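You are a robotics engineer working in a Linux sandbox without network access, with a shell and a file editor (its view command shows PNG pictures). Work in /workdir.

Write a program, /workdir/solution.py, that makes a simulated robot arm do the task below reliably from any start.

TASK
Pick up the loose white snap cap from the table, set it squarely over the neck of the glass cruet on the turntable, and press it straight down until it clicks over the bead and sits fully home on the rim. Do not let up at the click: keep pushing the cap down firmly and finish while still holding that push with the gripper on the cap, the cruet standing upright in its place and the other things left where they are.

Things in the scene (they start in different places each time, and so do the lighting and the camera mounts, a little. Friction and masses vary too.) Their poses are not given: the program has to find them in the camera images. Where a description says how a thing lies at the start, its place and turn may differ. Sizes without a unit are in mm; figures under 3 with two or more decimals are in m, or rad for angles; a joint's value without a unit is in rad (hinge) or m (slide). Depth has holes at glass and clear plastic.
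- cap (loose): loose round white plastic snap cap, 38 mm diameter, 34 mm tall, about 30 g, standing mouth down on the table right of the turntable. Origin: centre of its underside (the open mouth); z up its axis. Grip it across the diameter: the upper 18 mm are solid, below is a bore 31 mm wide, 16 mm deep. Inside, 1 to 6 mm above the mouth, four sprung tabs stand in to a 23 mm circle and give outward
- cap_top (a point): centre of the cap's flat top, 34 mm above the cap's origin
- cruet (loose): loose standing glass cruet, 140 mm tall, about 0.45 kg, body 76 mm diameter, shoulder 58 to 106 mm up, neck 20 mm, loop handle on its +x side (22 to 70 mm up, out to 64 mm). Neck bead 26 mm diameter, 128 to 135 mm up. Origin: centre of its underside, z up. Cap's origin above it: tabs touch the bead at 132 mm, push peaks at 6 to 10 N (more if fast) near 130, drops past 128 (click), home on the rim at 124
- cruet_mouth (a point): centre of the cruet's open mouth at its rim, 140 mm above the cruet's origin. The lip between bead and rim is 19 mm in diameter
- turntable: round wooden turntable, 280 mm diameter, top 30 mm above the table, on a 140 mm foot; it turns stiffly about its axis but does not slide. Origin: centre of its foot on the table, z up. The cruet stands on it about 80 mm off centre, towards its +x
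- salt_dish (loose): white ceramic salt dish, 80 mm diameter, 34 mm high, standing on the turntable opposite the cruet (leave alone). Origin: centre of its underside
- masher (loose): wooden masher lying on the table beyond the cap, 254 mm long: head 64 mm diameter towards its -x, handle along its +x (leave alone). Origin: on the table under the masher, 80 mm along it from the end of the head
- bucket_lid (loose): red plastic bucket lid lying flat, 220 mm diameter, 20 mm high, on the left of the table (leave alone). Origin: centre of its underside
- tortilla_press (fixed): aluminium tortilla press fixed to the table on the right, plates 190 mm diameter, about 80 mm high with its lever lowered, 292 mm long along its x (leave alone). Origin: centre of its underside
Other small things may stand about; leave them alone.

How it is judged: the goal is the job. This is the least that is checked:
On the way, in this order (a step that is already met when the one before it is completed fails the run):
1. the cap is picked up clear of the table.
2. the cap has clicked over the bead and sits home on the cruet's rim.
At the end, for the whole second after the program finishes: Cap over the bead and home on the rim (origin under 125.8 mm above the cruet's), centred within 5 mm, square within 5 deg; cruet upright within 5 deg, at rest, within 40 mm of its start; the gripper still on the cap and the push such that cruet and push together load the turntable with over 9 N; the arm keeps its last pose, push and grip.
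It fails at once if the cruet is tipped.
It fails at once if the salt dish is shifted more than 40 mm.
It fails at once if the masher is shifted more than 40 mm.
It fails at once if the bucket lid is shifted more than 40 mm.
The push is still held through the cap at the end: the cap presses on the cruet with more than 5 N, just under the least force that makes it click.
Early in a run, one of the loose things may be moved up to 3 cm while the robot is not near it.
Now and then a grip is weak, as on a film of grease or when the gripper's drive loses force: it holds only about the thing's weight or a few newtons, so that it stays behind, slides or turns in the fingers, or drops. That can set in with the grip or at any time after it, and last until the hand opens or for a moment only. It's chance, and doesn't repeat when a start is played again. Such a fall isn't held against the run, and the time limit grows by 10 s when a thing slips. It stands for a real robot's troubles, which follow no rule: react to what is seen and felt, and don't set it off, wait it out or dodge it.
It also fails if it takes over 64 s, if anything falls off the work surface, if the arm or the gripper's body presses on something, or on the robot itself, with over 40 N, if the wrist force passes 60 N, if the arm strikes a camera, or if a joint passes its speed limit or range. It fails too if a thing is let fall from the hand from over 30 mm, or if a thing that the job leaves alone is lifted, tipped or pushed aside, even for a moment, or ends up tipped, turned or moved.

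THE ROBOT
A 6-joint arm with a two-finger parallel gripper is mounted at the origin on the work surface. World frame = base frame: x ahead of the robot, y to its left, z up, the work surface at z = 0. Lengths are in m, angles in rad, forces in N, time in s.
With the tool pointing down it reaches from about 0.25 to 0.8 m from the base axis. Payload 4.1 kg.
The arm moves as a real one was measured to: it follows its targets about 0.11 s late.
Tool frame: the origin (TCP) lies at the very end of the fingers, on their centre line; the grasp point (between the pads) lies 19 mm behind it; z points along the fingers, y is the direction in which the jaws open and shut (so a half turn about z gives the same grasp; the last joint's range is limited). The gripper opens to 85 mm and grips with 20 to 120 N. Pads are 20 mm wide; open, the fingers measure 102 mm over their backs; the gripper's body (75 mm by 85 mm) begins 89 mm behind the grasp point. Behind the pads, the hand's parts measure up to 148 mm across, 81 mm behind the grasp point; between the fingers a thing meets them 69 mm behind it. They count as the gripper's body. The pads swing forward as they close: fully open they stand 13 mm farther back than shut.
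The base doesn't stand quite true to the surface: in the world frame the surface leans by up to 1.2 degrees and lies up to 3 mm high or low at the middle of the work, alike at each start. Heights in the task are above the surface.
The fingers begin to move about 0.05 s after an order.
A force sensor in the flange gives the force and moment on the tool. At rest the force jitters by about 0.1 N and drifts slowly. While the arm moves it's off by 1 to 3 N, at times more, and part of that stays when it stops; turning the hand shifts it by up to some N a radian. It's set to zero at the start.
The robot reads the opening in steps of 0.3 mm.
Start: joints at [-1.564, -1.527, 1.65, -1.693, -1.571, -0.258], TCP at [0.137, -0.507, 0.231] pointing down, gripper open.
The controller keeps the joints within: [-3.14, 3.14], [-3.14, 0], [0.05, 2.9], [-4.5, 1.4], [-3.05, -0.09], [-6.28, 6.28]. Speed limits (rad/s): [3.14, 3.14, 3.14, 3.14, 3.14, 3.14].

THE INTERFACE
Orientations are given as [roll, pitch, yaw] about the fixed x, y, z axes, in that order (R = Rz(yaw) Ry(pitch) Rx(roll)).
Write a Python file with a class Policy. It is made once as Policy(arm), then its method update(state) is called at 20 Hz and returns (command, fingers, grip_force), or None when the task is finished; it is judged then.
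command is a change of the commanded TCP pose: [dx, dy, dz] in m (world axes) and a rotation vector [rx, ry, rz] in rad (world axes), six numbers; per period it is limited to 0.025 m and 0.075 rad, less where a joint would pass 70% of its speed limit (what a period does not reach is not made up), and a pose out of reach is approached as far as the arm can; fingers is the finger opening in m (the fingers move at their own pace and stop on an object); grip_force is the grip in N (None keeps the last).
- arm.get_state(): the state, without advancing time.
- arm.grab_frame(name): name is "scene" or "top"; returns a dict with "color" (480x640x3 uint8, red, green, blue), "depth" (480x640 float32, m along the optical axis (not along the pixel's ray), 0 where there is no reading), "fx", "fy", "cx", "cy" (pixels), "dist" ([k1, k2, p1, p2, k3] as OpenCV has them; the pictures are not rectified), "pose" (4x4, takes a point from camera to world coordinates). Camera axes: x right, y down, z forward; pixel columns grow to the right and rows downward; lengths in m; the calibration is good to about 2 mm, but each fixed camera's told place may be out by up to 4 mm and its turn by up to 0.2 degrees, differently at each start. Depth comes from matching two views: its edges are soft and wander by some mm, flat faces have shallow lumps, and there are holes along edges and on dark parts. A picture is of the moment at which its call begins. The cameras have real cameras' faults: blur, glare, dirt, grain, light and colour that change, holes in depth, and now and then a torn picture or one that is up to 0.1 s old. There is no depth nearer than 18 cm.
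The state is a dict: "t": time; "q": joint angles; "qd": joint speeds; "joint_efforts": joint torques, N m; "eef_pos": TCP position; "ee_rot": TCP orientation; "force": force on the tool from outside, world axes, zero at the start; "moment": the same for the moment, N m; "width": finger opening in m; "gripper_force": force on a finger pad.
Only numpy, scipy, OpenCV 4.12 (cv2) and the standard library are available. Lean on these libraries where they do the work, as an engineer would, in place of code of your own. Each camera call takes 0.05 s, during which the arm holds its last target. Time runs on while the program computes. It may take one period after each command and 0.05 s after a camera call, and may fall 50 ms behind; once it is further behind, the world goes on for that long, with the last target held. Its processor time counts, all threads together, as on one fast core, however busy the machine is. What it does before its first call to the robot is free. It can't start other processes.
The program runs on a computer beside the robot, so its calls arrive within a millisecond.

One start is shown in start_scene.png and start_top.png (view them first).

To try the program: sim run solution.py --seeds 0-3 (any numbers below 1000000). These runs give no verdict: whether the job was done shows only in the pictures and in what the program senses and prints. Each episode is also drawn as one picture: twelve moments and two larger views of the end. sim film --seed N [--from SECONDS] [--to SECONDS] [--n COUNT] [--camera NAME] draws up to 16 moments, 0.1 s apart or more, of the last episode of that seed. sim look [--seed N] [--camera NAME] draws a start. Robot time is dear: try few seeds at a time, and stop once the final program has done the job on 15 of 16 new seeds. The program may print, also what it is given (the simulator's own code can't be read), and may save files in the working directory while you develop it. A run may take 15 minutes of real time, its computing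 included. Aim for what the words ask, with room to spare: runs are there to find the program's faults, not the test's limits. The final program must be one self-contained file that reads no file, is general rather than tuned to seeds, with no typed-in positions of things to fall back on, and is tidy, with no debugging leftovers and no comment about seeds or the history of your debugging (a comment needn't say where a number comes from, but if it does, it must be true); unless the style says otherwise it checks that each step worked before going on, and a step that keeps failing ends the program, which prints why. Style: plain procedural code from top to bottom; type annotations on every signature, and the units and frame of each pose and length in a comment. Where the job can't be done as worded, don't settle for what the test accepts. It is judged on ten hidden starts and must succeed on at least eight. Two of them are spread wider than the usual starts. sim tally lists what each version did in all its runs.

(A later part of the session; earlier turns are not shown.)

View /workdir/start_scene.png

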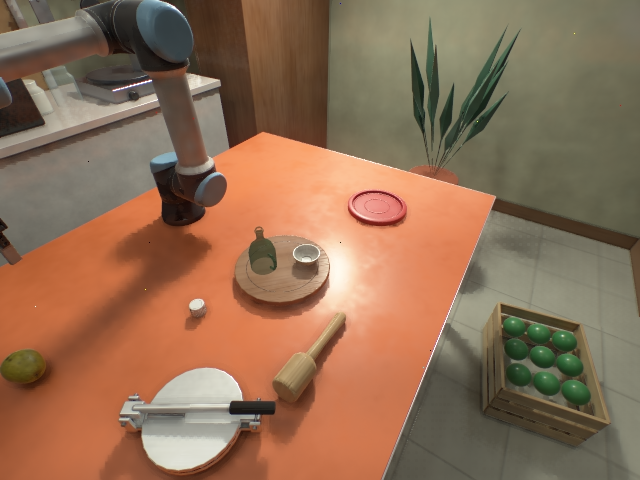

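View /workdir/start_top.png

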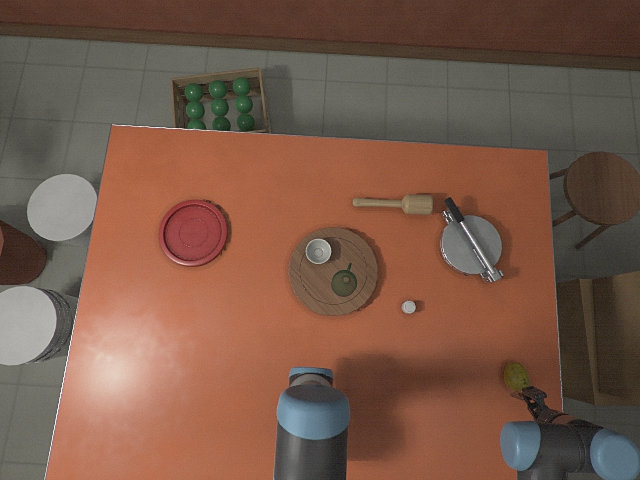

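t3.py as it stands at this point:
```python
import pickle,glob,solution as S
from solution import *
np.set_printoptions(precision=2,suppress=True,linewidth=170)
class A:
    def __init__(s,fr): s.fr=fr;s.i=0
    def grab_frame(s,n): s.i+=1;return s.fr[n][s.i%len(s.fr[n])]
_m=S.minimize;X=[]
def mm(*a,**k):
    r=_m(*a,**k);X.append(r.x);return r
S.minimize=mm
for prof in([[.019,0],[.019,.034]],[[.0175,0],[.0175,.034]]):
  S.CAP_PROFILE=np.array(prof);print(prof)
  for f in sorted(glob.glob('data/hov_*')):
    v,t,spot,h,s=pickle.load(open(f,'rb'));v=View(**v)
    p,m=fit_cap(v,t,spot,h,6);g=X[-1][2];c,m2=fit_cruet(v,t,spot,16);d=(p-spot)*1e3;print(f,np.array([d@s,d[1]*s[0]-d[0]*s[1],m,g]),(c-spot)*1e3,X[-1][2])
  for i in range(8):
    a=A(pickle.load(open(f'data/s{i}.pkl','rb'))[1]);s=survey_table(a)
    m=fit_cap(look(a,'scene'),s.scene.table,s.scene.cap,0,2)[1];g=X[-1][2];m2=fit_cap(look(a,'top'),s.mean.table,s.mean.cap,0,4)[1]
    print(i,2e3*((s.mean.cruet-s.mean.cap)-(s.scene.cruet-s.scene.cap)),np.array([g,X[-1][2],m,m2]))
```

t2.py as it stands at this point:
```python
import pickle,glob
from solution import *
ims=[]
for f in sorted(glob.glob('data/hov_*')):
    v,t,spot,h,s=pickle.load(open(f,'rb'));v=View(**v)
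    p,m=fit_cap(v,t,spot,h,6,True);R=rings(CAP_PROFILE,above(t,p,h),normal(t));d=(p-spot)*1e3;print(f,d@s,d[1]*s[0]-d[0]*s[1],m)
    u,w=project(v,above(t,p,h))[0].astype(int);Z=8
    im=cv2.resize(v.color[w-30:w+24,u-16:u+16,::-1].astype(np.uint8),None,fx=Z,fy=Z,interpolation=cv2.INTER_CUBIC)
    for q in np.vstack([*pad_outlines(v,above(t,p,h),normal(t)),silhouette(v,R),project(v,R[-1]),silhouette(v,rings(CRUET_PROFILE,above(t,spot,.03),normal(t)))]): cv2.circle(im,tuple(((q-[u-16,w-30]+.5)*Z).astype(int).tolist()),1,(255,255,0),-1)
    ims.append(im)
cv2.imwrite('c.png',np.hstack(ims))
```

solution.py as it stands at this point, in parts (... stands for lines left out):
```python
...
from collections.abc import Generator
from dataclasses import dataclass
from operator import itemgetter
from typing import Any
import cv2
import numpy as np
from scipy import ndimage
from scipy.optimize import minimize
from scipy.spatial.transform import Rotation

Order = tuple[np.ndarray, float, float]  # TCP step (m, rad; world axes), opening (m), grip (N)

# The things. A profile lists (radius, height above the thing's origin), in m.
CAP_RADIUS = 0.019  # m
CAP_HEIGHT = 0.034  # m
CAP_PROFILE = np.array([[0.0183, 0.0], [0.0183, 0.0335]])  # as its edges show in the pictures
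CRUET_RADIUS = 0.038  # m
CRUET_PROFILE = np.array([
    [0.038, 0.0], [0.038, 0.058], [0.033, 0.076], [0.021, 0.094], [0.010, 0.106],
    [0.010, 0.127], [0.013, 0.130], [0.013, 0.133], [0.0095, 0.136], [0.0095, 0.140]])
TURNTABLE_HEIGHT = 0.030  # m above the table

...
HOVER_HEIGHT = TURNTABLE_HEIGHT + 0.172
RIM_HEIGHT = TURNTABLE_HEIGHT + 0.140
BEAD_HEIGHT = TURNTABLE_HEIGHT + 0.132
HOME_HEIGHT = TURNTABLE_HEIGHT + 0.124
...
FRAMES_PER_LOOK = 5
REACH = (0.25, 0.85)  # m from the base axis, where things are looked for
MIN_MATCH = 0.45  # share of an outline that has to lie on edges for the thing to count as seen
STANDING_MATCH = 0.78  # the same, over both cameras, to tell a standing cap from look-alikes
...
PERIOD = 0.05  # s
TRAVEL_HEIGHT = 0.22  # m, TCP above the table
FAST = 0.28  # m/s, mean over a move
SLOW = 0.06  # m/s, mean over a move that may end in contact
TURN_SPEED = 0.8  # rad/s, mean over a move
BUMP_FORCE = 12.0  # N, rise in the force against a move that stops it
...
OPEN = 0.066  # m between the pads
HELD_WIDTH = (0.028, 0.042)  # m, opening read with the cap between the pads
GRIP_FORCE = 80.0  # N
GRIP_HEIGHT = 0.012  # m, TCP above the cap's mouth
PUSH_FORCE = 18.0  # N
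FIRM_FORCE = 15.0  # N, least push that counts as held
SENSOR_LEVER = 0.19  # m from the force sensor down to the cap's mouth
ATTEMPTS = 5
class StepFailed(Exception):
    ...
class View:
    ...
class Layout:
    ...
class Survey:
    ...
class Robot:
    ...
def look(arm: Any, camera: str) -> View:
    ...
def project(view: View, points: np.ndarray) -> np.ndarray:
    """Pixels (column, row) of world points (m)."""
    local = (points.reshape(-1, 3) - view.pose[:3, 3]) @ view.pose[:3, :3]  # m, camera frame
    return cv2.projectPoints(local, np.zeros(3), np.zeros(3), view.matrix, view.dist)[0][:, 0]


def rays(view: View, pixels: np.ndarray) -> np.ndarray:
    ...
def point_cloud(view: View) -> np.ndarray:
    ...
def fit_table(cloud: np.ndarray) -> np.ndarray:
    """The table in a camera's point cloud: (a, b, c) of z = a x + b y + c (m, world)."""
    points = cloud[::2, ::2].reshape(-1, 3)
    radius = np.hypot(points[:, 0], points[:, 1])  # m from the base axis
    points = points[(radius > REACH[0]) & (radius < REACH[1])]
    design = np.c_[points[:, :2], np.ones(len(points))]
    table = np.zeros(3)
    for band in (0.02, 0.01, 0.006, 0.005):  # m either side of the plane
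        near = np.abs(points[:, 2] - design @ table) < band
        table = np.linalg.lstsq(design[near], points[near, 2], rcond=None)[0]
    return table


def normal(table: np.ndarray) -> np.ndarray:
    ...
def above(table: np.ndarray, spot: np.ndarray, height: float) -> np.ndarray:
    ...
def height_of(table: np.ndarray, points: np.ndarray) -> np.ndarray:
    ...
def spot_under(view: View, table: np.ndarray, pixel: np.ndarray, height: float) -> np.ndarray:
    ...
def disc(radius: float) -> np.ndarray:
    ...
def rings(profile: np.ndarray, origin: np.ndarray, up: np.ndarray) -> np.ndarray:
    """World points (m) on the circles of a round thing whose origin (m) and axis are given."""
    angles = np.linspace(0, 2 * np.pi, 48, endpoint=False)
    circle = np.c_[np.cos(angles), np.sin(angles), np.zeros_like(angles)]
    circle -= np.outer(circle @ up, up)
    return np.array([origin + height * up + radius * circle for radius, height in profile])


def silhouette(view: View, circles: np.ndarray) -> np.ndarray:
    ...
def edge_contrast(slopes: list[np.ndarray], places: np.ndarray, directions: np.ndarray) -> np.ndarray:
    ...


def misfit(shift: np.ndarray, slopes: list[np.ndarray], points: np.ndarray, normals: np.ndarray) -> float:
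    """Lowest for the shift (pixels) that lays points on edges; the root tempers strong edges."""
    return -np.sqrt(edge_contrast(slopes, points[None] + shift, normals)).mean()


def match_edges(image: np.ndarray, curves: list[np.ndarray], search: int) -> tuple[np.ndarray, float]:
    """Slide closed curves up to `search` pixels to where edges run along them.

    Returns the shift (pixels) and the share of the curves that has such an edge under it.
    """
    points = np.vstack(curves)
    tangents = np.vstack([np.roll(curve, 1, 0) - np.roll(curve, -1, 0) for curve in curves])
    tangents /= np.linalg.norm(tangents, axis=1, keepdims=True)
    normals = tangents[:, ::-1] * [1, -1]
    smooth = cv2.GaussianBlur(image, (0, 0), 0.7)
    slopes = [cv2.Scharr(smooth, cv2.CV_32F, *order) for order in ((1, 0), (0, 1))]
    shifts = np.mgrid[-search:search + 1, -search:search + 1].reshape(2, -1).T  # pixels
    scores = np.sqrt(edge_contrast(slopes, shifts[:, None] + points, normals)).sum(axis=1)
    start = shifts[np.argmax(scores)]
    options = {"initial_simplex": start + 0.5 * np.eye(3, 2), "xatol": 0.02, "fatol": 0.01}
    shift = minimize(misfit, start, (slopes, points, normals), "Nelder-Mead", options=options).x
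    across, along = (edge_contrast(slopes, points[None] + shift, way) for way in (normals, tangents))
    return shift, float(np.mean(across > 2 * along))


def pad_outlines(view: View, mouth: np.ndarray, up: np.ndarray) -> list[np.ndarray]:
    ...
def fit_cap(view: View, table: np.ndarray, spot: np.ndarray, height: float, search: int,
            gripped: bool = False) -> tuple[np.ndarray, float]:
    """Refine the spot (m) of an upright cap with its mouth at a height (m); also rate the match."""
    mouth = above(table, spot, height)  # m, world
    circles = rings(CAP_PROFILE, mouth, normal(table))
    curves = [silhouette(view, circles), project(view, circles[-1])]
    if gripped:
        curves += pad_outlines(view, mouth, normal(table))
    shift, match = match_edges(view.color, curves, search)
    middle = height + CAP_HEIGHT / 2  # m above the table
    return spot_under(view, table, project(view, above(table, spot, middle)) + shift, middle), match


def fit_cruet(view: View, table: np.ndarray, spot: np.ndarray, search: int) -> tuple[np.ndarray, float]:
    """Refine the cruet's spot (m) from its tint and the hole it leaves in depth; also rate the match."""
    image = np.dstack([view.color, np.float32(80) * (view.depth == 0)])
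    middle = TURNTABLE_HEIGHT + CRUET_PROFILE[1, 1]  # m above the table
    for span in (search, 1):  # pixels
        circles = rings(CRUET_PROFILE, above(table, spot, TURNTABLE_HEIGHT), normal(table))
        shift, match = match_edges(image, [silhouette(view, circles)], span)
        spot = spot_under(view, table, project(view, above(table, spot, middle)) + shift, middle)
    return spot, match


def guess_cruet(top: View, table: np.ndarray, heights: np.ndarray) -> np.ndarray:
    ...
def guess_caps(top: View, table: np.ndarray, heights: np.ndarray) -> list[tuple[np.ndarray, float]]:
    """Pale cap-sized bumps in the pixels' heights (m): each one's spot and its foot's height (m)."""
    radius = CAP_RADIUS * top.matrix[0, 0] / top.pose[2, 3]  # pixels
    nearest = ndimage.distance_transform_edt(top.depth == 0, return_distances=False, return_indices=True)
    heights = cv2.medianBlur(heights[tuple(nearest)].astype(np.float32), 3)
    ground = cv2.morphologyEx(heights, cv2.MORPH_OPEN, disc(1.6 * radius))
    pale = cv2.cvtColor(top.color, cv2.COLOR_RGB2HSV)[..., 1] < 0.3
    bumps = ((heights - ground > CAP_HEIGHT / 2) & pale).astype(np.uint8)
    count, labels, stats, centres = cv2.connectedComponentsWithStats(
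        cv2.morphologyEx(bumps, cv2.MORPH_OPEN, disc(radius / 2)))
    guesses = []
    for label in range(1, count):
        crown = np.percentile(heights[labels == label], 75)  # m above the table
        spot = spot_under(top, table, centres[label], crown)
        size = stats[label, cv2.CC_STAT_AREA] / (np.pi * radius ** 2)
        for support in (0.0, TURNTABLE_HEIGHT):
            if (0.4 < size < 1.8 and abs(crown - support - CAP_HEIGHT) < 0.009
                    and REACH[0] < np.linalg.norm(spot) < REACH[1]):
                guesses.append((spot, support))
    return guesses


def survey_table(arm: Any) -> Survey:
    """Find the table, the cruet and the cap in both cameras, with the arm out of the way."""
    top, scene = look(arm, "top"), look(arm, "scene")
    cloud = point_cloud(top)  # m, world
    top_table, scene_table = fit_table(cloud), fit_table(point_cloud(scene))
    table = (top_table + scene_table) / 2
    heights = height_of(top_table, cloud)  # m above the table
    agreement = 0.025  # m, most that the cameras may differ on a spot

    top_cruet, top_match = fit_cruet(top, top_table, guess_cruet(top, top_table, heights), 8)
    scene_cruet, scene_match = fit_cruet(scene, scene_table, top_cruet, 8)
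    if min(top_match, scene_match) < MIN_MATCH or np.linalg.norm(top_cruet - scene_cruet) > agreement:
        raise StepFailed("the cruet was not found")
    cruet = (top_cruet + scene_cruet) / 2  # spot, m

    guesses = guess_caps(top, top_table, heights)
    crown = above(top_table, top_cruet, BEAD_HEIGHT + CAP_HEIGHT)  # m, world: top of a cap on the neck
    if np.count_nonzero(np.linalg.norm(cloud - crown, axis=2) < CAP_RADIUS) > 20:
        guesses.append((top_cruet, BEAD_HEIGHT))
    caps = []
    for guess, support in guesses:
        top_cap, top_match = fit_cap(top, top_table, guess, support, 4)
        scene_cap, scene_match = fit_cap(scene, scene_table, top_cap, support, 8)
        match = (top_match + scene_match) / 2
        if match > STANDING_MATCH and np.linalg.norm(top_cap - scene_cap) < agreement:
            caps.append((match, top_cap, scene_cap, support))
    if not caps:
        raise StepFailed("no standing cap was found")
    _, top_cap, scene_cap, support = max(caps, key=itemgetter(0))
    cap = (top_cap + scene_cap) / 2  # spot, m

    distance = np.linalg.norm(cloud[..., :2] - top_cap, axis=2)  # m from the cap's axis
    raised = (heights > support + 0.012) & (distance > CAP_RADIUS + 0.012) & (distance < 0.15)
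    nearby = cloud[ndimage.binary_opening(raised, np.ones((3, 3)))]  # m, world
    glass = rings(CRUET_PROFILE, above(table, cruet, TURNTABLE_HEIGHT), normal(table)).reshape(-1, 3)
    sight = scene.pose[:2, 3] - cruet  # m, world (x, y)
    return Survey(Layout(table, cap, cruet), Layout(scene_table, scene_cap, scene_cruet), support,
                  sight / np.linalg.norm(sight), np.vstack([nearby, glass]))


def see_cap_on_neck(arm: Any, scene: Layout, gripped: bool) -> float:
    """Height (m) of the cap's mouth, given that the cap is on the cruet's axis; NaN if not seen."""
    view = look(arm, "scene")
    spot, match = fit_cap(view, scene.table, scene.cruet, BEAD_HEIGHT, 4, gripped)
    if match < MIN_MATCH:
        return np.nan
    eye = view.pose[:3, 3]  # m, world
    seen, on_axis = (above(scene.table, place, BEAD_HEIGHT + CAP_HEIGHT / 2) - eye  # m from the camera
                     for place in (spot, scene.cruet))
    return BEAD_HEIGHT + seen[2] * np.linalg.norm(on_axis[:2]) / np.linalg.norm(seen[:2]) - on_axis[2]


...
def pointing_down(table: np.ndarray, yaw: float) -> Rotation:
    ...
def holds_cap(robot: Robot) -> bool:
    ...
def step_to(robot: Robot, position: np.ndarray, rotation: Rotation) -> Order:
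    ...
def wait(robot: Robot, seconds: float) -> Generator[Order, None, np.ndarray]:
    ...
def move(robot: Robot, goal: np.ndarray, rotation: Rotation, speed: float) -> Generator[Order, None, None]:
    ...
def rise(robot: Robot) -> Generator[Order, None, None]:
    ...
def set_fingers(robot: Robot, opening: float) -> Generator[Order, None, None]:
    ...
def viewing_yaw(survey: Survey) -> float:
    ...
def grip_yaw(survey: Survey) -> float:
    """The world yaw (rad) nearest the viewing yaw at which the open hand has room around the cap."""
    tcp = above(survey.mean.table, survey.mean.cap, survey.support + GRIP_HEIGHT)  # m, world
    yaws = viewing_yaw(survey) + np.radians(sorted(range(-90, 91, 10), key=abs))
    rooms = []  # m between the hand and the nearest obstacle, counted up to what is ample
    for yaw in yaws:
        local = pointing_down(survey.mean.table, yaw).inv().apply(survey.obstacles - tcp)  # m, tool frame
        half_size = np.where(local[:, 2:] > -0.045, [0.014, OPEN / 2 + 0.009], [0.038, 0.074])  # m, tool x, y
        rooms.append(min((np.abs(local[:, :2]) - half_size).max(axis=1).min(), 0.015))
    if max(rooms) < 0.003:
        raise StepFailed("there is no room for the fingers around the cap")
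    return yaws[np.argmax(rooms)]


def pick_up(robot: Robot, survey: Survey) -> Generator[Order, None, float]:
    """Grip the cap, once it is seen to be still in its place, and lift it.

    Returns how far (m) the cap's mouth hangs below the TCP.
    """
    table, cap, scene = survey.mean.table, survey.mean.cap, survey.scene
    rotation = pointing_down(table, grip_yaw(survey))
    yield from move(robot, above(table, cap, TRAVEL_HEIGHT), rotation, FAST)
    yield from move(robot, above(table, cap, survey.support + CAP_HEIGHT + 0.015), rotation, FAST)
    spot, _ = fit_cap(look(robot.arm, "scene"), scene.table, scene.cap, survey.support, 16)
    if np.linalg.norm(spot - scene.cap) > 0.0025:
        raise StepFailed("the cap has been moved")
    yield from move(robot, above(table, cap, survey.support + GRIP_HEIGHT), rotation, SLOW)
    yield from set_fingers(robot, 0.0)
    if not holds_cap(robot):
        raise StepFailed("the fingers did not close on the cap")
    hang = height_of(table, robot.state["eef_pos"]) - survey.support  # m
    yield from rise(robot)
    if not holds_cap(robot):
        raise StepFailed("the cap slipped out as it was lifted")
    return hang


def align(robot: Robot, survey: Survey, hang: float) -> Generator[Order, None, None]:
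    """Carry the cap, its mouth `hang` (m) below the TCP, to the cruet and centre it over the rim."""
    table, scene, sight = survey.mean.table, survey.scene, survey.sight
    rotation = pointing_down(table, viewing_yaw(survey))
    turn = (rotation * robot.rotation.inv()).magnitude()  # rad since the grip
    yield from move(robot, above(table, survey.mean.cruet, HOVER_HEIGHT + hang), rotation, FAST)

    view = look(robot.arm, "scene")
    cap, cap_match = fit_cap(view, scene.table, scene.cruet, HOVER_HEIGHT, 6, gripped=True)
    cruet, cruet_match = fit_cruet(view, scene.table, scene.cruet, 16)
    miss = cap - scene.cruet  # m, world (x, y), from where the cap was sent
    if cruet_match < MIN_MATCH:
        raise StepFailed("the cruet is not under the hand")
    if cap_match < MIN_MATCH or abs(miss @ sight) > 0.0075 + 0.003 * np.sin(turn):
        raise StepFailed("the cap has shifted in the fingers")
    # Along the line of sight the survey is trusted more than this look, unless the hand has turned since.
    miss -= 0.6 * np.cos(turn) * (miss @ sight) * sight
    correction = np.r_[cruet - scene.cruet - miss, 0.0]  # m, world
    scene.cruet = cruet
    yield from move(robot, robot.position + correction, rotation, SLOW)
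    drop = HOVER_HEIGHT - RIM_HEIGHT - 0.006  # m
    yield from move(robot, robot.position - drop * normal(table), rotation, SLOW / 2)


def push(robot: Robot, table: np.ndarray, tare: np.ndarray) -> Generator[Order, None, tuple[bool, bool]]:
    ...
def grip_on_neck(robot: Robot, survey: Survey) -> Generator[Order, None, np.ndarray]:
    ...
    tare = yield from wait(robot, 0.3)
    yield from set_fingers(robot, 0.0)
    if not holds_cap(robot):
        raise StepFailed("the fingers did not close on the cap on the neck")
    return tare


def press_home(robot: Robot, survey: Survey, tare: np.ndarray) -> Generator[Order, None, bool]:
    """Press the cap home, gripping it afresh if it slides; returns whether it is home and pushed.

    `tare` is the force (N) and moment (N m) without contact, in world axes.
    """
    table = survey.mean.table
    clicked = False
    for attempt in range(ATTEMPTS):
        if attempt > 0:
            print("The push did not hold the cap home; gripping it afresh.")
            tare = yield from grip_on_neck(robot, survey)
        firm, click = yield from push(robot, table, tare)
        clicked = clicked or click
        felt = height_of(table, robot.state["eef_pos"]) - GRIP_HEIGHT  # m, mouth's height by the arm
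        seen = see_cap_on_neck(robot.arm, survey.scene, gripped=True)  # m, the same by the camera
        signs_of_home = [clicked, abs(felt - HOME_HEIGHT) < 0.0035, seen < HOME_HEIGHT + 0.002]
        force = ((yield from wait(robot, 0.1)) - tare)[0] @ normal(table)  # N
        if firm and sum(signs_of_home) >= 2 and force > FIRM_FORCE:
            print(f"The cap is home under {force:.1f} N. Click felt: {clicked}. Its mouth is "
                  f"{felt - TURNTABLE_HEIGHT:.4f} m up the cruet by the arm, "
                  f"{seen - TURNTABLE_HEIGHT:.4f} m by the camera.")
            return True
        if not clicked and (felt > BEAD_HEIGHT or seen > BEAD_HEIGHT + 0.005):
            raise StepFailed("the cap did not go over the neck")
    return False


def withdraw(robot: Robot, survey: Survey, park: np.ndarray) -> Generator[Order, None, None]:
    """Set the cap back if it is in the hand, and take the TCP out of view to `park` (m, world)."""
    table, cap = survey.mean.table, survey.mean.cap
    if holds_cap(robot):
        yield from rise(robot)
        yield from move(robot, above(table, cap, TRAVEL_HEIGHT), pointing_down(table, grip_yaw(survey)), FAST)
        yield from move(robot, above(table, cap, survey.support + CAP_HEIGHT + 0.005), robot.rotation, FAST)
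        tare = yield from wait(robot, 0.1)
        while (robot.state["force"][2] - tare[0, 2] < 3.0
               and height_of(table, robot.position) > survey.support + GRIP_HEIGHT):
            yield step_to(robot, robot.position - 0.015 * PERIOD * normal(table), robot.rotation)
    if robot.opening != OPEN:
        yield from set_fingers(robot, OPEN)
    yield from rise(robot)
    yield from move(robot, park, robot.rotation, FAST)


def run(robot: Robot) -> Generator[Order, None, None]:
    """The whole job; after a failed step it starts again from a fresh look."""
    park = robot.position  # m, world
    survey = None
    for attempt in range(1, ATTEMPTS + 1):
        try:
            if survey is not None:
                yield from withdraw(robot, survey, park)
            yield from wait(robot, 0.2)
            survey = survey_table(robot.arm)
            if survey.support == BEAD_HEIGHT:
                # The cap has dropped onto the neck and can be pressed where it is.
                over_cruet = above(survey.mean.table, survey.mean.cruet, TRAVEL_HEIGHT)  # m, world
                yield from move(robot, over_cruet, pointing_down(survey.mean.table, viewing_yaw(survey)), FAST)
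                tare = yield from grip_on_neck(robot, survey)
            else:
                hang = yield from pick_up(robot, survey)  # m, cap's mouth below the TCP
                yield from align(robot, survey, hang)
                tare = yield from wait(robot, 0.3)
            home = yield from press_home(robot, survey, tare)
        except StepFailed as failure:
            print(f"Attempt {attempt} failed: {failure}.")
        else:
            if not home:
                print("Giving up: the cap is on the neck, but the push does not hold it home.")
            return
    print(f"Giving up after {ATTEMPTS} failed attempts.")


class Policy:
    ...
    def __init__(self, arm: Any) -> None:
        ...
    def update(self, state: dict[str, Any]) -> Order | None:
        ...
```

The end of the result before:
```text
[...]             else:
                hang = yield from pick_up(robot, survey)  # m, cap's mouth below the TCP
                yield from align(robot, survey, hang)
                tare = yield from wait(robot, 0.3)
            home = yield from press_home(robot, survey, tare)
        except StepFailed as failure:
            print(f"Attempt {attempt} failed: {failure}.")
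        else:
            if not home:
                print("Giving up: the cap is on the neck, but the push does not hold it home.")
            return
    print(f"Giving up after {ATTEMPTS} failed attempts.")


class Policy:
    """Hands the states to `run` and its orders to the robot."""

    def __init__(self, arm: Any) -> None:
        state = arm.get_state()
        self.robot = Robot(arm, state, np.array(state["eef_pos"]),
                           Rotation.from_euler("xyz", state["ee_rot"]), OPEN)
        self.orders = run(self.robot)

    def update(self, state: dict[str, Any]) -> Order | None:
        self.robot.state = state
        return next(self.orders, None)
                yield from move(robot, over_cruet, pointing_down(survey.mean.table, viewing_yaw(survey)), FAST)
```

```bash
cd /workdir; python3 - <<'E'
s=open('solution.py').read()
def rep(a,b,n=1):
    global s
    assert s.count(a)==n,a
    s=s.replace(a,b)
rep('''    top, scene = look(arm, "top"), look(arm, "scene")
''','''    # Later checks compare with the scene view, so it goes first: any move after it is noticed.
    scene, top = look(arm, "scene"), look(arm, "top")
''')
rep('''.reshape(-1, 3)
    sight =''','''
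    glass = glass[height_of(table, glass) > support + GRIP_HEIGHT]  # m, world
    sight =''')
rep("(heights > support + 0.012)","(heights > support + GRIP_HEIGHT)")
rep("rooms.append(min((np.abs(local[:, :2]) - half_size).max(axis=1).min(), 0.015))","rooms.append((np.abs(local[:, :2]) - half_size).max(axis=1).min(initial=0.015))")
rep("        half_size = np","        # Low things can only meet the fingers; taller ones can meet the wider parts behind them.\n        half_size = np")
rep('''                yield from move(robot, over_cruet, pointing_down(survey.mean.table, viewing_yaw(survey)), FAST)
''','''                rotation = pointing_down(survey.mean.table, viewing_yaw(survey))  # tool to world
                yield from move(robot, over_cruet, rotation, FAST)
''')
rep("grip_yaw(survey))\n","grip_yaw(survey))  # tool to world\n")
rep("(table, viewing_yaw(survey))\n","(table, viewing_yaw(survey))  # tool to world\n")
rep("[..., 1] < 0.3\n","[..., 1] < 0.35\n")
rep("  # as its edges show","  # m, as its edges show")
open('solution.py','w').write(s)
open('inj_tail.py','a').write('''
_st2=survey_table
def survey_table(arm):
    s=_st2(arm)
    if MODE=='cruet': s.mean.cruet=s.mean.cruet+s.sight*VAL;s.scene.cruet=s.scene.cruet+s.sight*VAL
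    return s
''')
E
. ./inj.sh; inj leave 0 1; inj cruet 0.03 7
python3 - <<'E'
import pickle,sys
sys.path.insert(0,'/workdir')
from solution import *
class A:
    def __init__(s,fr): s.fr=fr;s.i=0
    def grab_frame(s,n): s.i+=1;return s.fr[n][s.i%len(s.fr[n])]
for i in range(8):
    a=A(pickle.load(open(f'data/s{i}.pkl','rb'))[1]);t,s=look(a,'top'),look(a,'scene');c=point_cloud(t);T=fit_table(c);S=fit_table(point_cloud(s));o=[]
    for g,h in guess_caps(t,T,height_of(T,c)):
        p,m=fit_cap(t,T,g,h,4);m2=fit_cap(s,S,p,h,8)[1];u,v=project(t,above(T,p,h+.034))[0].round().astype(int)
        o.append((round((m+m2)/2,2),'sat %.2f'%cv2.cvtColor(t.color,cv2.COLOR_RGB2HSV)[v,u,1]))
    print(i,sorted(o)[::-1][:2])
E
```

```text
== leave 0
seed 1: ran (38.62 s, 1.02 s of it while the program computed)
  peaks (forces smoothed over 0.04 s; joint_speed as a share of its limit): {'wrist_N': 17.69, 'joint_speed': 0.33}
     survey cap [ 545.99 -174.45] cruet [574.72  20.27] turn 0.00
    Attempt 1 failed: the cap has been moved.
     survey cap [ 568.72 -184.52] cruet [574.7   20.17] turn 0.00
     cap h202 s6 along 3.9 side 0.6 match 0.70
    Attempt 2 failed: injected.
     cruet 8 [ 4.29 -8.8 ] 0.69
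     cap h162 s4 along -8.8 side -3.9 match 1.00
     cap h162 s8 along 17.8 side 1.5 match 0.76
     survey cap [570.32  23.53] cruet [575.15  20.72] turn 0.00
     cap h162 s4 along -0.5 side -1.9 match 0.76
     seen 132.3
     push [True, True] t 30.2-33.1 gave along 0.1 side -2.0 felt 127.8 F [-1.23 -0.58 17.82] maxside 2.5 peak 18.1 w 31.6
     cap h162 s4 along 6.8 side -3.1 match 0.51
     seen 127.1
    The push did not hold the cap home; gripping it afresh.
     cap h162 s4 along 7.7 side -0.8 match 0.74
     seen 126.5
     push [True, False] t 35.5-37.0 gave along -0.5 side -0.2 felt 126.5 F [-0.09 -0.07 18.13] maxside 1.3 peak 9.1 w 31.9
     cap h162 s4 along 9.5 side -3.4 match 0.53
     seen 125.2
    The cap is home under 18.1 N. Click felt: True. Its mouth is 0.1265 m up the cruet by the arm, 0.1252 m by the camera.
seed 1 drawn, picture: /workdir/pics/film_41_1.png
1 run
== cruet 0.03
seed 7: ran (19.66 s, 0.41 s of it while the program computed)
  peaks (forces smoothed over 0.04 s; joint_speed as a share of its limit): {'wrist_N': 18.07, 'joint_speed': 0.26}
     survey cap [ 517.07 -318.84] cruet [704.96 135.92] turn 0.00
     cap h202 s6 along 0.9 side 0.1 match 0.70
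     push [True, True] t 11.7-18.0 gave along -0.9 side -0.6 felt 123.7 F [-0.74  0.08 17.79] maxside 1.3 peak 7.7 w 32.6
     cap h162 s4 along 13.6 side -1.0 match 0.68
     seen 123.0
    The cap is home under 17.9 N. Click felt: True. Its mouth is 0.1237 m up the cruet by the arm, 0.1230 m by the camera.
seed 7 drawn, picture: /workdir/pics/film_42_7.png
1 run
0 [(0.93, 'sat 0.03'), (0.49, 'sat 0.03')]
1 [(0.99, 'sat 0.04'), (0.55, 'sat 0.34')]
2 [(0.92, 'sat 0.04'), (0.46, 'sat 0.12')]
3 [(0.92, 'sat 0.05'), (0.49, 'sat 0.03')]
4 [(0.93, 'sat 0.06'), (0.52, 'sat 0.04')]
5 [(0.93, 'sat 0.08'), (0.56, 'sat 0.27')]
6 [(0.91, 'sat 0.05'), (0.48, 'sat 0.26')]
7 [(0.92, 'sat 0.05'), (0.53, 'sat 0.30')]
```

```bash
cd /workdir; python3 - <<'E'
s=open('solution.py').read()
def rep(a,b,n=1):
    global s
    assert s.count(a)==n,a
    s=s.replace(a,b)
rep("abs(felt - HOME_HEIGHT) < 0.0035, seen < HOME_HEIGHT + 0.002]","-0.0035 < felt - HOME_HEIGHT < 0.001, seen < HOME_HEIGHT + 0.0007]")
rep('''go over the neck")
''','''go over the neck")
        if firm and sum(signs_of_home) < 2:
            yield from square_cap(robot)
''')
rep("def press_home(",'''def square_cap(robot: Robot) -> Generator[Order, None, None]:
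    """Pinch a cap that has jammed askew crosswise, since a grip squares it about one axis only."""
    rotation = robot.rotation  # tool to world
    yield from set_fingers(robot, OPEN)
    yield from move(robot, robot.position, rotation * Rotation.from_euler("z", np.pi / 2), SLOW)
    yield from set_fingers(robot, 0.0)
    yield from set_fingers(robot, OPEN)
    yield from move(robot, robot.position, rotation, SLOW)


def press_home(''')
open('solution.py','w').write(s)
E
. ./inj.sh; inj leave 0 1
```

```text
== leave 0
seed 1: ran (35.2 s, 1.0 s of it while the program computed)
  peaks (forces smoothed over 0.04 s; joint_speed as a share of its limit): {'wrist_N': 17.32, 'joint_speed': 0.33}
     survey cap [ 545.99 -174.45] cruet [574.72  20.27] turn 0.00
    Attempt 1 failed: the cap has been moved.
     survey cap [ 568.67 -184.48] cruet [574.63  20.26] turn 0.00
     cap h202 s6 along 3.6 side 0.6 match 0.71
    Attempt 2 failed: injected.
     cap h162 s4 along -3.3 side -5.4 match 1.00
     cap h162 s8 along 14.2 side 2.0 match 0.83
     survey cap [570.94  19.24] cruet [575.16  20.53] turn 0.00
     cap h162 s4 along 1.6 side -3.3 match 0.82
     seen 130.8
     push [True, True] t 30.2-33.5 gave along -0.6 side -0.7 felt 124.1 F [-1.09 -0.73 17.95] maxside 2.3 peak 7.7 w 32.1
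     cap h162 s4 along 9.0 side -2.0 match 0.60
     seen 125.5
    The cap is home under 17.8 N. Click felt: True. Its mouth is 0.1241 m up the cruet by the arm, 0.1255 m by the camera.
seed 1 drawn, picture: /workdir/pics/film_43_1.png
1 run
```

```bash
cd /workdir; python3 - <<'E'
s=open('solution.py').read()
def rep(a,b,n=1):
    global s
    assert s.count(a)==n,a
    s=s.replace(a,b)
rep("    clicked = False\n    for attempt","    highest_home = HOME_HEIGHT + 0.001  # m above the table\n    clicked = squared = False\n    for attempt")
rep("-0.0035 < felt - HOME_HEIGHT < 0.001, seen < HOME_HEIGHT + 0.0007]\n","HOME_HEIGHT - 0.0035 < felt < highest_home, seen < highest_home]\n        home = sum(signs_of_home) >= 2 and (squared or not seen > highest_home)\n")
rep("if firm and sum(signs_of_home) >= 2 and","if firm and home and")
rep("if firm and sum(signs_of_home) < 2:\n            yield from square_cap(robot)\n","if firm and not home:\n            yield from square_cap(robot)\n            squared = True\n")
open('solution.py','w').write(s)
E
. ./inj.sh; inj leave 0 1
```

```text
== leave 0
seed 1: ran (35.68 s, 1.43 s of it while the program computed)
  peaks (forces smoothed over 0.04 s; joint_speed as a share of its limit): {'wrist_N': 17.7, 'joint_speed': 0.33}
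     survey cap [ 545.99 -174.45] cruet [574.72  20.27] turn 0.00
    Attempt 1 failed: the cap has been moved.
     survey cap [ 568.68 -184.4 ] cruet [574.7   20.25] turn 0.00
     cap h202 s6 along 2.7 side -0.1 match 0.68
    Attempt 2 failed: injected.
     cap h162 s4 along -2.8 side 0.1 match 1.00
     cap h162 s8 along 13.2 side 0.7 match 0.91
     survey cap [575.74  21.87] cruet [575.21  20.9 ] turn 0.00
     cap h162 s4 along 1.8 side 1.7 match 0.90
     seen 130.7
     push [True, True] t 30.6-34.0 gave along -1.8 side 0.8 felt 123.1 F [-1.09 -0.44 17.56] maxside 2.5 peak 7.7 w 32.4
     cap h162 s4 along 11.6 side 0.7 match 0.62
     seen 123.6
    The cap is home under 17.9 N. Click felt: True. Its mouth is 0.1231 m up the cruet by the arm, 0.1236 m by the camera.
seed 1 drawn, picture: /workdir/pics/film_44_1.png
1 run
```

```bash
cd /workdir; cat >> inj_tail.py <<'E'
_pu=pick_up
def pick_up(robot,survey):
    global pointing_down
    pd=pointing_down
    if MODE=='tilt': pointing_down=lambda t,y: pd(t,y)*Rotation.from_euler('y',VAL)
    try: h=yield from _pu(robot,survey)
    finally: pointing_down=pd
    return h
E
. ./inj.sh; inj tilt 0.2 10; inj tilt -0.2 10
```

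```text
== tilt 0.2
seed 10: ran (18.68 s, 0.53 s of it while the program computed)
  peaks (forces smoothed over 0.04 s; joint_speed as a share of its limit): {'wrist_N': 18.12, 'joint_speed': 0.31}
     survey cap [ 453.09 -292.33] cruet [449.11 -24.96] turn 0.00
     cap h202 s6 along 2.8 side 2.1 match 0.60
     push [True, True] t 10.6-17.0 gave along 2.9 side -0.1 felt 124.6 F [-0.34 -0.06 17.93] maxside 2.0 peak 7.7 w 33.2
     cap h162 s4 along 15.7 side -0.3 match 0.61
     seen 120.5
    The cap is home under 18.1 N. Click felt: True. Its mouth is 0.1246 m up the cruet by the arm, 0.1205 m by the camera.
seed 10 drawn, picture: /workdir/pics/film_45_10.png
1 run
== tilt -0.2
seed 10: ran (28.68 s, 0.23 s of it while the program computed)
  peaks (forces smoothed over 0.04 s; joint_speed as a share of its limit): {'wrist_N': 18.81, 'joint_speed': 0.39}
     survey cap [ 453.09 -292.33] cruet [449.11 -24.96] turn 0.00
     cap h202 s6 along -4.1 side 1.3 match 0.75
     push [True, True] t 10.3-16.9 gave along -3.4 side -0.1 felt 124.3 F [ 0.7  -0.77 18.15] maxside 2.5 peak 7.1 w 33.2
     cap h162 s4 along 6.0 side -0.3 match 0.69
     seen 127.7
    The push did not hold the cap home; gripping it afresh.
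     cap h162 s4 along 9.0 side 0.9 match 0.89
     seen 125.5
     push [True, False] t 25.6-27.0 gave along -0.4 side 0.1 felt 125.6 F [-0.24 -0.03 18.02] maxside 1.3 peak 7.5 w 32.9
     cap h162 s4 along 9.8 side 1.0 match 0.68
     seen 124.9
    The cap is home under 17.9 N. Click felt: True. Its mouth is 0.1256 m up the cruet by the arm, 0.1249 m by the camera.
seed 10 drawn, picture: /workdir/pics/film_46_10.png
1 run
```

```bash
cd /workdir; python3 - <<'E'
s=open('solution.py').read()
def rep(a,b,n=1):
    global s
    assert s.count(a)==n,a
    s=s.replace(a,b)
rep("    circle -= np.outer(circle @ up, up)\n","    circle = Rotation.align_vectors(up, [0.0, 0.0, 1.0])[0].apply(circle)\n")
rep("search: int) -> tuple[np.ndarray, float]:\n    \"\"\"Slide","search: int) -> tuple[np.ndarray, float, float]:\n    \"\"\"Slide")
rep("Returns the shift (pixels) and the share of the curves that has such an edge under it.","Returns the shift (pixels), the share of the curves that has such an edge under it, and the misfit.")
rep('''    shift = minimize(misfit, start, (slopes, points, normals), "Nelder-Mead", options=options).x
    across, along = (edge_contrast(slopes, points[None] + shift, way) for way in (normals, tangents))
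    return shift, float(np.mean(across > 2 * along))''','''    best = minimize(misfit, start, (slopes, points, normals), "Nelder-Mead", options=options)
    across, along = (edge_contrast(slopes, points[None] + best.x, way) for way in (normals, tangents))
    return best.x, float(np.mean(across > 2 * along)), best.fun''')
rep("shift, match = match_edges","shift, match, _ = match_edges",2)
rep("def fit_cruet(",'''def fit_tilt(view: View, table: np.ndarray, spot: np.ndarray, height: float) -> float:
    """How far (rad) the cap over a spot (m), its mouth at a height (m), leans towards the camera."""
    up, middle = normal(table), above(table, spot, height + CAP_HEIGHT / 2)  # m, world
    across = np.cross(up, view.pose[:3, 3] - middle)
    tilts = np.radians(np.arange(-20, 21, 2))
    misfits = []
    for axis in Rotation.from_rotvec(np.outer(tilts, across / np.linalg.norm(across))).apply(up):
        circles = rings(CAP_PROFILE, middle - axis * CAP_HEIGHT / 2, axis)
        misfits.append(match_edges(view.color, [silhouette(view, circles), project(view, circles[-1])], 1)[2])
    return tilts[np.argmin(misfits)]


def fit_cruet(''')
open('solution.py','w').write(s)
E
cat > t4.py <<'E'
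import pickle,glob,time,solution as S
from solution import *
for prof in ([[.0183,0],[.0183,.0335]],[[.0175,0],[.0175,.0335]],[[.0175,0],[.0175,.032],[.0165,.034]]):
  S.CAP_PROFILE=np.array(prof);o=[]
  for f in sorted(glob.glob('data/hov_*')):
    v,t,spot,h,s=pickle.load(open(f,'rb'));v=View(**v)
    p,m=fit_cap(v,t,spot,h,6,True);t0=time.process_time();o.append('%s:%d'%(f[11:15],round(np.degrees(fit_tilt(v,t,p,h)))))
  print(o,time.process_time()-t0)
E
python3 t4.py
```

```text
['9211:-4', '9272:2', '9282:4', '9293:-10', '9315:-20', '9350:-8', '9424:4', '9446:0', '9460:0', '9584:2', '.283:0', '.294:-2', '.322:2'] 0.2273084179999998
['9211:-2', '9272:2', '9282:6', '9293:-8', '9315:-20', '9350:-8', '9424:2', '9446:2', '9460:2', '9584:4', '.283:2', '.294:-4', '.322:2'] 0.2152711570000001
['9211:0', '9272:4', '9282:10', '9293:-6', '9315:-20', '9350:-6', '9424:-2', '9446:4', '9460:2', '9584:8', '.283:4', '.294:0', '.322:4'] 0.2027506060000004
```

```bash
cd /workdir; python3 - <<'E'
s=open('solution.py').read()
def rep(a,b,n=1):
    global s
    assert s.count(a)==n,a
    s=s.replace(a,b)
s=s[:s.index("def fit_tilt")]+s[s.index("def fit_cruet("):]
rep("tuple[np.ndarray, float, float]:\n    \"\"\"Slide","tuple[np.ndarray, float]:\n    \"\"\"Slide")
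rep("Returns the shift (pixels), the share of the curves that has such an edge under it, and the misfit.","Returns the shift (pixels) and the share of the curves that has such an edge under it.")
rep(", best.fun","")
rep("shift, match, _ = match_edges","shift, match = match_edges",2)
a=s.index("def square_cap");b=s.index("def withdraw")
s=s[:a]+'''def square_cap(robot: Robot, table: np.ndarray) -> Generator[Order, None, None]:
    """Press a leaning cap with a crosswise grip, since a grip squares it about one axis only."""
    rotation = robot.rotation  # tool to world
    yield from set_fingers(robot, OPEN)
    yield from move(robot, robot.position, rotation * Rotation.from_euler("z", np.pi / 2), SLOW)
    tare = yield from wait(robot, 0.3)
    yield from set_fingers(robot, 0.0)
    yield from push(robot, table, tare)
    yield from set_fingers(robot, OPEN)
    yield from move(robot, robot.position, rotation, SLOW)


def press_home(robot: Robot, survey: Survey, tare: np.ndarray) -> Generator[Order, None, bool]:
    """Press the cap home, gripping it afresh if it slides; returns whether it is home and pushed.

    `tare` is the force (N) and moment (N m) without contact, in world axes.
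    """
    table = survey.mean.table
    clicked = squared = False
    for attempt in range(ATTEMPTS):
        if attempt > 0:
            tare = yield from grip_on_neck(robot, survey)
        firm, click = yield from push(robot, table, tare)
        clicked = clicked or click
        felt = height_of(table, robot.state["eef_pos"]) - GRIP_HEIGHT  # m, mouth's height by the arm
        seen = see_cap_on_neck(robot.arm, survey.scene, gripped=True)  # m, the same by the camera
        force = ((yield from wait(robot, 0.1)) - tare)[0] @ normal(table)  # N
        # A cap that leans towards or away from the camera looks too low or too high.
        looks_home = HOME_HEIGHT - 0.0024 < seen < HOME_HEIGHT + 0.0006
        feels_home = HOME_HEIGHT - 0.0035 < felt < HOME_HEIGHT + 0.0015
        home = clicked + feels_home + looks_home >= 2 and (looks_home or squared or np.isnan(seen))
        if home and firm and force > FIRM_FORCE:
            print(f"The cap is home under {force:.1f} N. Click felt: {clicked}. Its mouth is "
                  f"{felt - TURNTABLE_HEIGHT:.4f} m up the cruet by the arm, "
                  f"{seen - TURNTABLE_HEIGHT:.4f} m by the camera.")
            return True
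        if not clicked and (felt > BEAD_HEIGHT or seen > BEAD_HEIGHT + 0.005):
            raise StepFailed("the cap did not go over the neck")
        if firm and not home:
            print("The cap does not sit flat on the rim; squaring it.")
            yield from square_cap(robot, table)
            squared = True
        else:
            print("The cap slid in the fingers under the push.")
    return False


'''+s[b:]
rep("clicked + feels_home + looks_home >= 2","sum([clicked, feels_home, looks_home]) >= 2")
open('solution.py','w').write(s)
E
. ./inj.sh; inj tilt 0.2 10; inj tilt -0.2 10
```

```text
== tilt 0.2
seed 10: ran (30.29 s, 0.39 s of it while the program computed)
  peaks (forces smoothed over 0.04 s; joint_speed as a share of its limit): {'wrist_N': 18.71, 'joint_speed': 0.39}
     survey cap [ 453.09 -292.33] cruet [449.11 -24.96] turn 0.00
     cap h202 s6 along 2.8 side 2.1 match 0.60
     push [True, True] t 10.4-17.0 gave along 3.1 side -0.2 felt 124.6 F [-0.03 -0.51 17.96] maxside 2.0 peak 7.6 w 33.2
     cap h162 s4 along 15.8 side -0.5 match 0.60
     seen 120.5
    The cap does not sit flat on the rim; squaring it.
     push [True, False] t 21.0-22.4 gave along 0.4 side -0.1 felt 123.2 F [-0.36 -0.47 17.89] maxside 1.4 peak 5.8 w 33.2
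     cap h162 s4 along 13.3 side -0.1 match 0.88
     seen 122.3
     push [True, False] t 27.2-28.6 gave along -0.4 side 0.4 felt 122.4 F [-0.88  0.35 18.01] maxside 1.6 peak 7.3 w 33.2
     cap h162 s4 along 13.0 side -1.5 match 0.69
     seen 122.5
    The cap is home under 17.9 N. Click felt: True. Its mouth is 0.1224 m up the cruet by the arm, 0.1225 m by the camera.
seed 10 drawn, picture: /workdir/pics/film_47_10.png
1 run
== tilt -0.2
seed 10: ran (67.12 s, 0.42 s of it while the program computed)
  peaks (forces smoothed over 0.04 s; joint_speed as a share of its limit): {'wrist_N': 19.1, 'joint_speed': 0.39}
     survey cap [ 453.09 -292.33] cruet [449.11 -24.96] turn 0.00
     cap h202 s6 along -4.1 side 1.4 match 0.75
     push [True, True] t 10.5-17.2 gave along -3.6 side -0.1 felt 124.3 F [ 0.48 -0.93 18.32] maxside 2.5 peak 6.8 w 33.2
     cap h162 s4 along 5.1 side -0.1 match 0.67
     seen 128.3
    The cap does not sit flat on the rim; squaring it.
     push [True, False] t 21.2-22.5 gave along 0.1 side -0.2 felt 123.0 F [-0.65 -0.1  18.24] maxside 1.4 peak 6.6 w 33.2
     cap h162 s4 along 8.7 side 0.8 match 0.88
     seen 125.7
     push [False, True] t 27.5-30.1 gave along -1.3 side 0.2 felt 116.8 F [-0.31 -0.37  0.92] maxside 1.7 peak 8.4 w 37.8
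     cap h162 s4 along 8.2 side -0.4 match 0.72
     seen 126.1
    The cap slid in the fingers under the push.
     cap h162 s4 along 8.9 side 0.4 match 0.86
     seen 125.6
     push [True, False] t 32.6-33.9 gave along -0.4 side 0.1 felt 125.7 F [-0.79 -0.68 17.83] maxside 1.3 peak 8.1 w 32.9
     cap h162 s4 along 9.6 side 0.5 match 0.64
     seen 125.1
    The cap does not sit flat on the rim; squaring it.
     push [True, False] t 38.0-39.4 gave along 0.7 side -0.1 felt 124.4 F [-0.7   0.56 18.01] maxside 2.2 peak 5.1 w 32.9
     cap h162 s4 along 7.7 side 0.3 match 0.86
     seen 126.5
     push [True, False] t 44.4-45.8 gave along -0.4 side 0.3 felt 126.6 F [-0.25  0.4  17.84] maxside 1.7 peak 9.1 w 32.6
     cap h162 s4 along 8.5 side -0.2 match 0.70
     seen 125.8
    The cap does not sit flat on the rim; squaring it.
     push [True, False] t 49.8-51.2 gave along 0.5 side -0.1 felt 125.3 F [-0.55  0.46 18.07] maxside 1.7 peak 6.4 w 32.9
     cap h162 s4 along 6.4 side 0.3 match 0.88
     seen 127.4
     push [True, False] t 56.2-57.6 gave along -0.4 side 0.3 felt 127.6 F [-0.83  0.56 18.34] maxside 1.7 peak 18.3 w 32.6
     cap h162 s4 along 7.6 side -0.6 match 0.70
     seen 126.5
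    The cap does not sit flat on the rim; squaring it.
     push [True, False] t 61.7-63.0 gave along 0.5 side -0.1 felt 126.3 F [-0.92 -0.25 17.84] maxside 1.5 peak 6.6 w 32.9
    Giving up: the cap is on the neck, but the push does not hold it home.
seed 10 drawn, picture: /workdir/pics/film_48_10.png
1 run
```

```bash
cd /workdir; python3 - <<'E'
s=open('solution.py').read()
def rep(a,b,n=1):
    global s
    assert s.count(a)==n,a
    s=s.replace(a,b)
rep("    spot, match = fit_cap(view, scene.table, scene.cruet, BEAD_HEIGHT, 4, gripped)\n","    cruet, _ = fit_cruet(view, scene.table, scene.cruet, 3)  # spot, m\n    cap, match = fit_cap(view, scene.table, cruet, BEAD_HEIGHT, 4, gripped)  # spot, m\n")
rep("for place in (spot, scene.cruet))","for spot in (cap, cruet))")
rep("above(scene.table, place, BEAD_HEIGHT + CAP_HEIGHT / 2) - eye  # m from the camera","above(scene.table, spot, BEAD_HEIGHT + CAP_HEIGHT / 2) - eye  # m, world axes")
rep('''        if firm and not home:
            print("The cap does not sit flat on the rim; squaring it.")
            yield from square_cap(robot, table)
            squared = True
        else:
            print("The cap slid in the fingers under the push.")
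''','''        if not firm:
            print("The cap slid in the fingers under the push; gripping it afresh.")
        elif not squared:
            print("The cap does not sit flat on the rim; squaring it.")
            yield from square_cap(robot, table)
            squared = True
        else:
            break
''')
rep("        # A cap that leans","        firm = firm and force > FIRM_FORCE\n        # A cap that leans")
rep("if home and firm and force > FIRM_FORCE:","if home and firm:")
rep("but the push does not hold it home.","but could not be confirmed home under a firm push.")
open('solution.py','w').write(s)
E
. ./inj.sh; inj tilt -0.2 10; cat solution.py dbg_tail.py > dbg.py; sim run dbg.py --seeds 11-14 | grep -v -e drawn -e printed -e hov; awk 'length>112' solution.py
```

```text
== tilt -0.2
seed 10: ran (30.47 s, 0.42 s of it while the program computed)
  peaks (forces smoothed over 0.04 s; joint_speed as a share of its limit): {'wrist_N': 18.65, 'joint_speed': 0.39}
     survey cap [ 453.09 -292.33] cruet [449.11 -24.96] turn 0.00
     cap h202 s6 along -4.1 side 1.4 match 0.74
     push [True, True] t 10.4-17.1 gave along -3.3 side -0.1 felt 124.3 F [ 0.59 -1.01 18.33] maxside 2.5 peak 6.6 w 33.2
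     cruet 3 [-1.91  2.78] 0.78
     cap h162 s4 along 8.8 side -0.7 match 0.70
     seen 125.7
    The cap does not sit flat on the rim; squaring it.
     push [True, False] t 21.1-22.5 gave along 0.1 side -0.2 felt 123.0 F [-0.64 -0.45 18.  ] maxside 1.3 peak 6.9 w 33.2
     cruet 3 [-1.24  1.98] 0.79
     cap h162 s4 along 11.5 side 0.5 match 0.87
     seen 123.7
     push [True, False] t 27.4-28.8 gave along -0.4 side 0.3 felt 123.9 F [ 0.14  0.11 18.29] maxside 1.6 peak 8.5 w 33.2
     cruet 3 [-1.35  1.8 ] 0.78
     cap h162 s4 along 11.8 side -0.6 match 0.67
     seen 123.5
    The cap is home under 17.9 N. Click felt: True. Its mouth is 0.1239 m up the cruet by the arm, 0.1235 m by the camera.
seed 10 drawn, picture: /workdir/pics/film_49_10.png
1 run
seed 11: ran (18.48 s, 0.33 s of it while the program computed)
  peaks (forces smoothed over 0.04 s; joint_speed as a share of its limit): {'wrist_N': 18.31, 'joint_speed': 0.31}
     survey cap [ 417.22 -173.25] cruet [604.96  86.9 ] turn 0.00
     cap h0 s16 along -0.1 side 0.3 match 0.89
     cap h202 s6 along 2.3 side -3.1 match 0.73
     cruet 16 [ 0.21 -0.1 ] 0.92
     push [True, True] t 10.7-16.8 gave along 0.5 side -0.1 felt 124.2 F [-0.67  0.08 17.91] maxside 1.5 peak 7.6 w 32.6
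     cruet 3 [-0.22 -0.16] 0.75
     cap h162 s4 along 12.2 side -0.8 match 0.65
     seen 123.0
    The cap is home under 17.8 N. Click felt: True. Its mouth is 0.1242 m up the cruet by the arm, 0.1230 m by the camera.
seed 12: ran (26.11 s, 0.41 s of it while the program computed)
  peaks (forces smoothed over 0.04 s; joint_speed as a share of its limit): {'wrist_N': 18.44, 'joint_speed': 0.29}
     survey cap [ 382.3  -354.76] cruet [480.65  37.38] turn 0.00
     cap h0 s16 along -0.4 side -0.5 match 0.83
     cap h202 s6 along 0.6 side 2.7 match 0.63
     cruet 16 [-0.1   0.19] 0.95
     push [False, True] t 10.6-16.6 gave along 0.4 side 0.6 felt 117.0 F [-0.59 -0.22 -2.35] maxside 1.1 peak 3.6 w 33.7
     cruet 3 [-2.4   1.78] 0.80
     cap h162 s4 along 14.1 side -0.4 match 0.58
     seen 121.9
    The cap slid in the fingers under the push; gripping it afresh.
     cruet 3 [-1.98  1.32] 0.81
     cap h162 s4 along 12.2 side -0.2 match 0.82
     seen 123.3
     push [False, False] t 19.1-20.5 gave along 0.0 side -0.2 felt 116.9 F [0.94 0.22 1.7 ] maxside 0.9 peak 1.1 w 37.3
     cruet 3 [-1.59  1.66] 0.81
     cap h162 s4 along 13.0 side -1.0 match 0.52
     seen 122.7
    The cap slid in the fingers under the push; gripping it afresh.
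     cruet 3 [-2.15  1.43] 0.82
     cap h162 s4 along 12.3 side -0.0 match 0.79
     seen 123.2
     push [True, False] t 23.0-24.5 gave along -0.4 side -0.2 felt 123.3 F [-0.3  -0.46 18.01] maxside 1.5 peak 7.6 w 32.9
     cruet 3 [-1.93  1.52] 0.79
     cap h162 s4 along 13.6 side -1.1 match 0.59
     seen 122.2
    The cap is home under 17.8 N. Click felt: True. Its mouth is 0.1233 m up the cruet by the arm, 0.1222 m by the camera.
seed 13: ran (26.35 s, 0.65 s of it while the program computed)
  peaks (forces smoothed over 0.04 s; joint_speed as a share of its limit): {'wrist_N': 18.19, 'joint_speed': 0.29}
     survey cap [ 462.42 -234.18] cruet [618.84 171.89] turn 0.00
     cap h0 s16 along 21.3 side -17.6 match 0.83
    Attempt 1 failed: the cap has been moved.
     survey cap [ 456.14 -261.27] cruet [618.87 171.98] turn 0.00
     cap h0 s16 along -0.5 side -0.1 match 0.92
     cap h202 s6 along -2.6 side 0.6 match 0.71
     cruet 16 [-0.07  0.16] 0.89
     push [True, True] t 18.4-24.7 gave along 0.8 side -0.4 felt 123.7 F [-0.31 -0.17 17.89] maxside 1.5 peak 7.9 w 32.6
     cruet 3 [ 0.33 -1.03] 0.76
     cap h162 s4 along 12.7 side -0.1 match 0.69
     seen 123.7
    The cap is home under 17.8 N. Click felt: True. Its mouth is 0.1237 m up the cruet by the arm, 0.1237 m by the camera.
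seed 14: ran (27.93 s, 0.58 s of it while the program computed)
  peaks (forces smoothed over 0.04 s; joint_speed as a share of its limit): {'wrist_N': 18.01, 'joint_speed': 0.29}
     survey cap [ 631.19 -146.25] cruet [489.29 182.49] turn 0.00
     cap h0 s16 along 14.9 side 15.1 match 0.87
    Attempt 1 failed: the cap has been moved.
     survey cap [ 651.92 -151.66] cruet [489.15 182.81] turn 0.00
     cap h0 s16 along -0.1 side 0.2 match 0.84
     cap h202 s6 along 1.5 side -1.0 match 0.66
     cruet 16 [ 0.01 -0.48] 0.98
     push [True, True] t 20.0-26.3 gave along -0.7 side -0.4 felt 123.6 F [-1.18  0.3  17.8 ] maxside 1.8 peak 8.1 w 32.1
     cruet 3 [ 0.15 -0.9 ] 0.80
     cap h162 s4 along 12.7 side -0.4 match 0.51
     seen 124.6
    The cap is home under 18.0 N. Click felt: True. Its mouth is 0.1236 m up the cruet by the arm, 0.1246 m by the camera.
4 run
```

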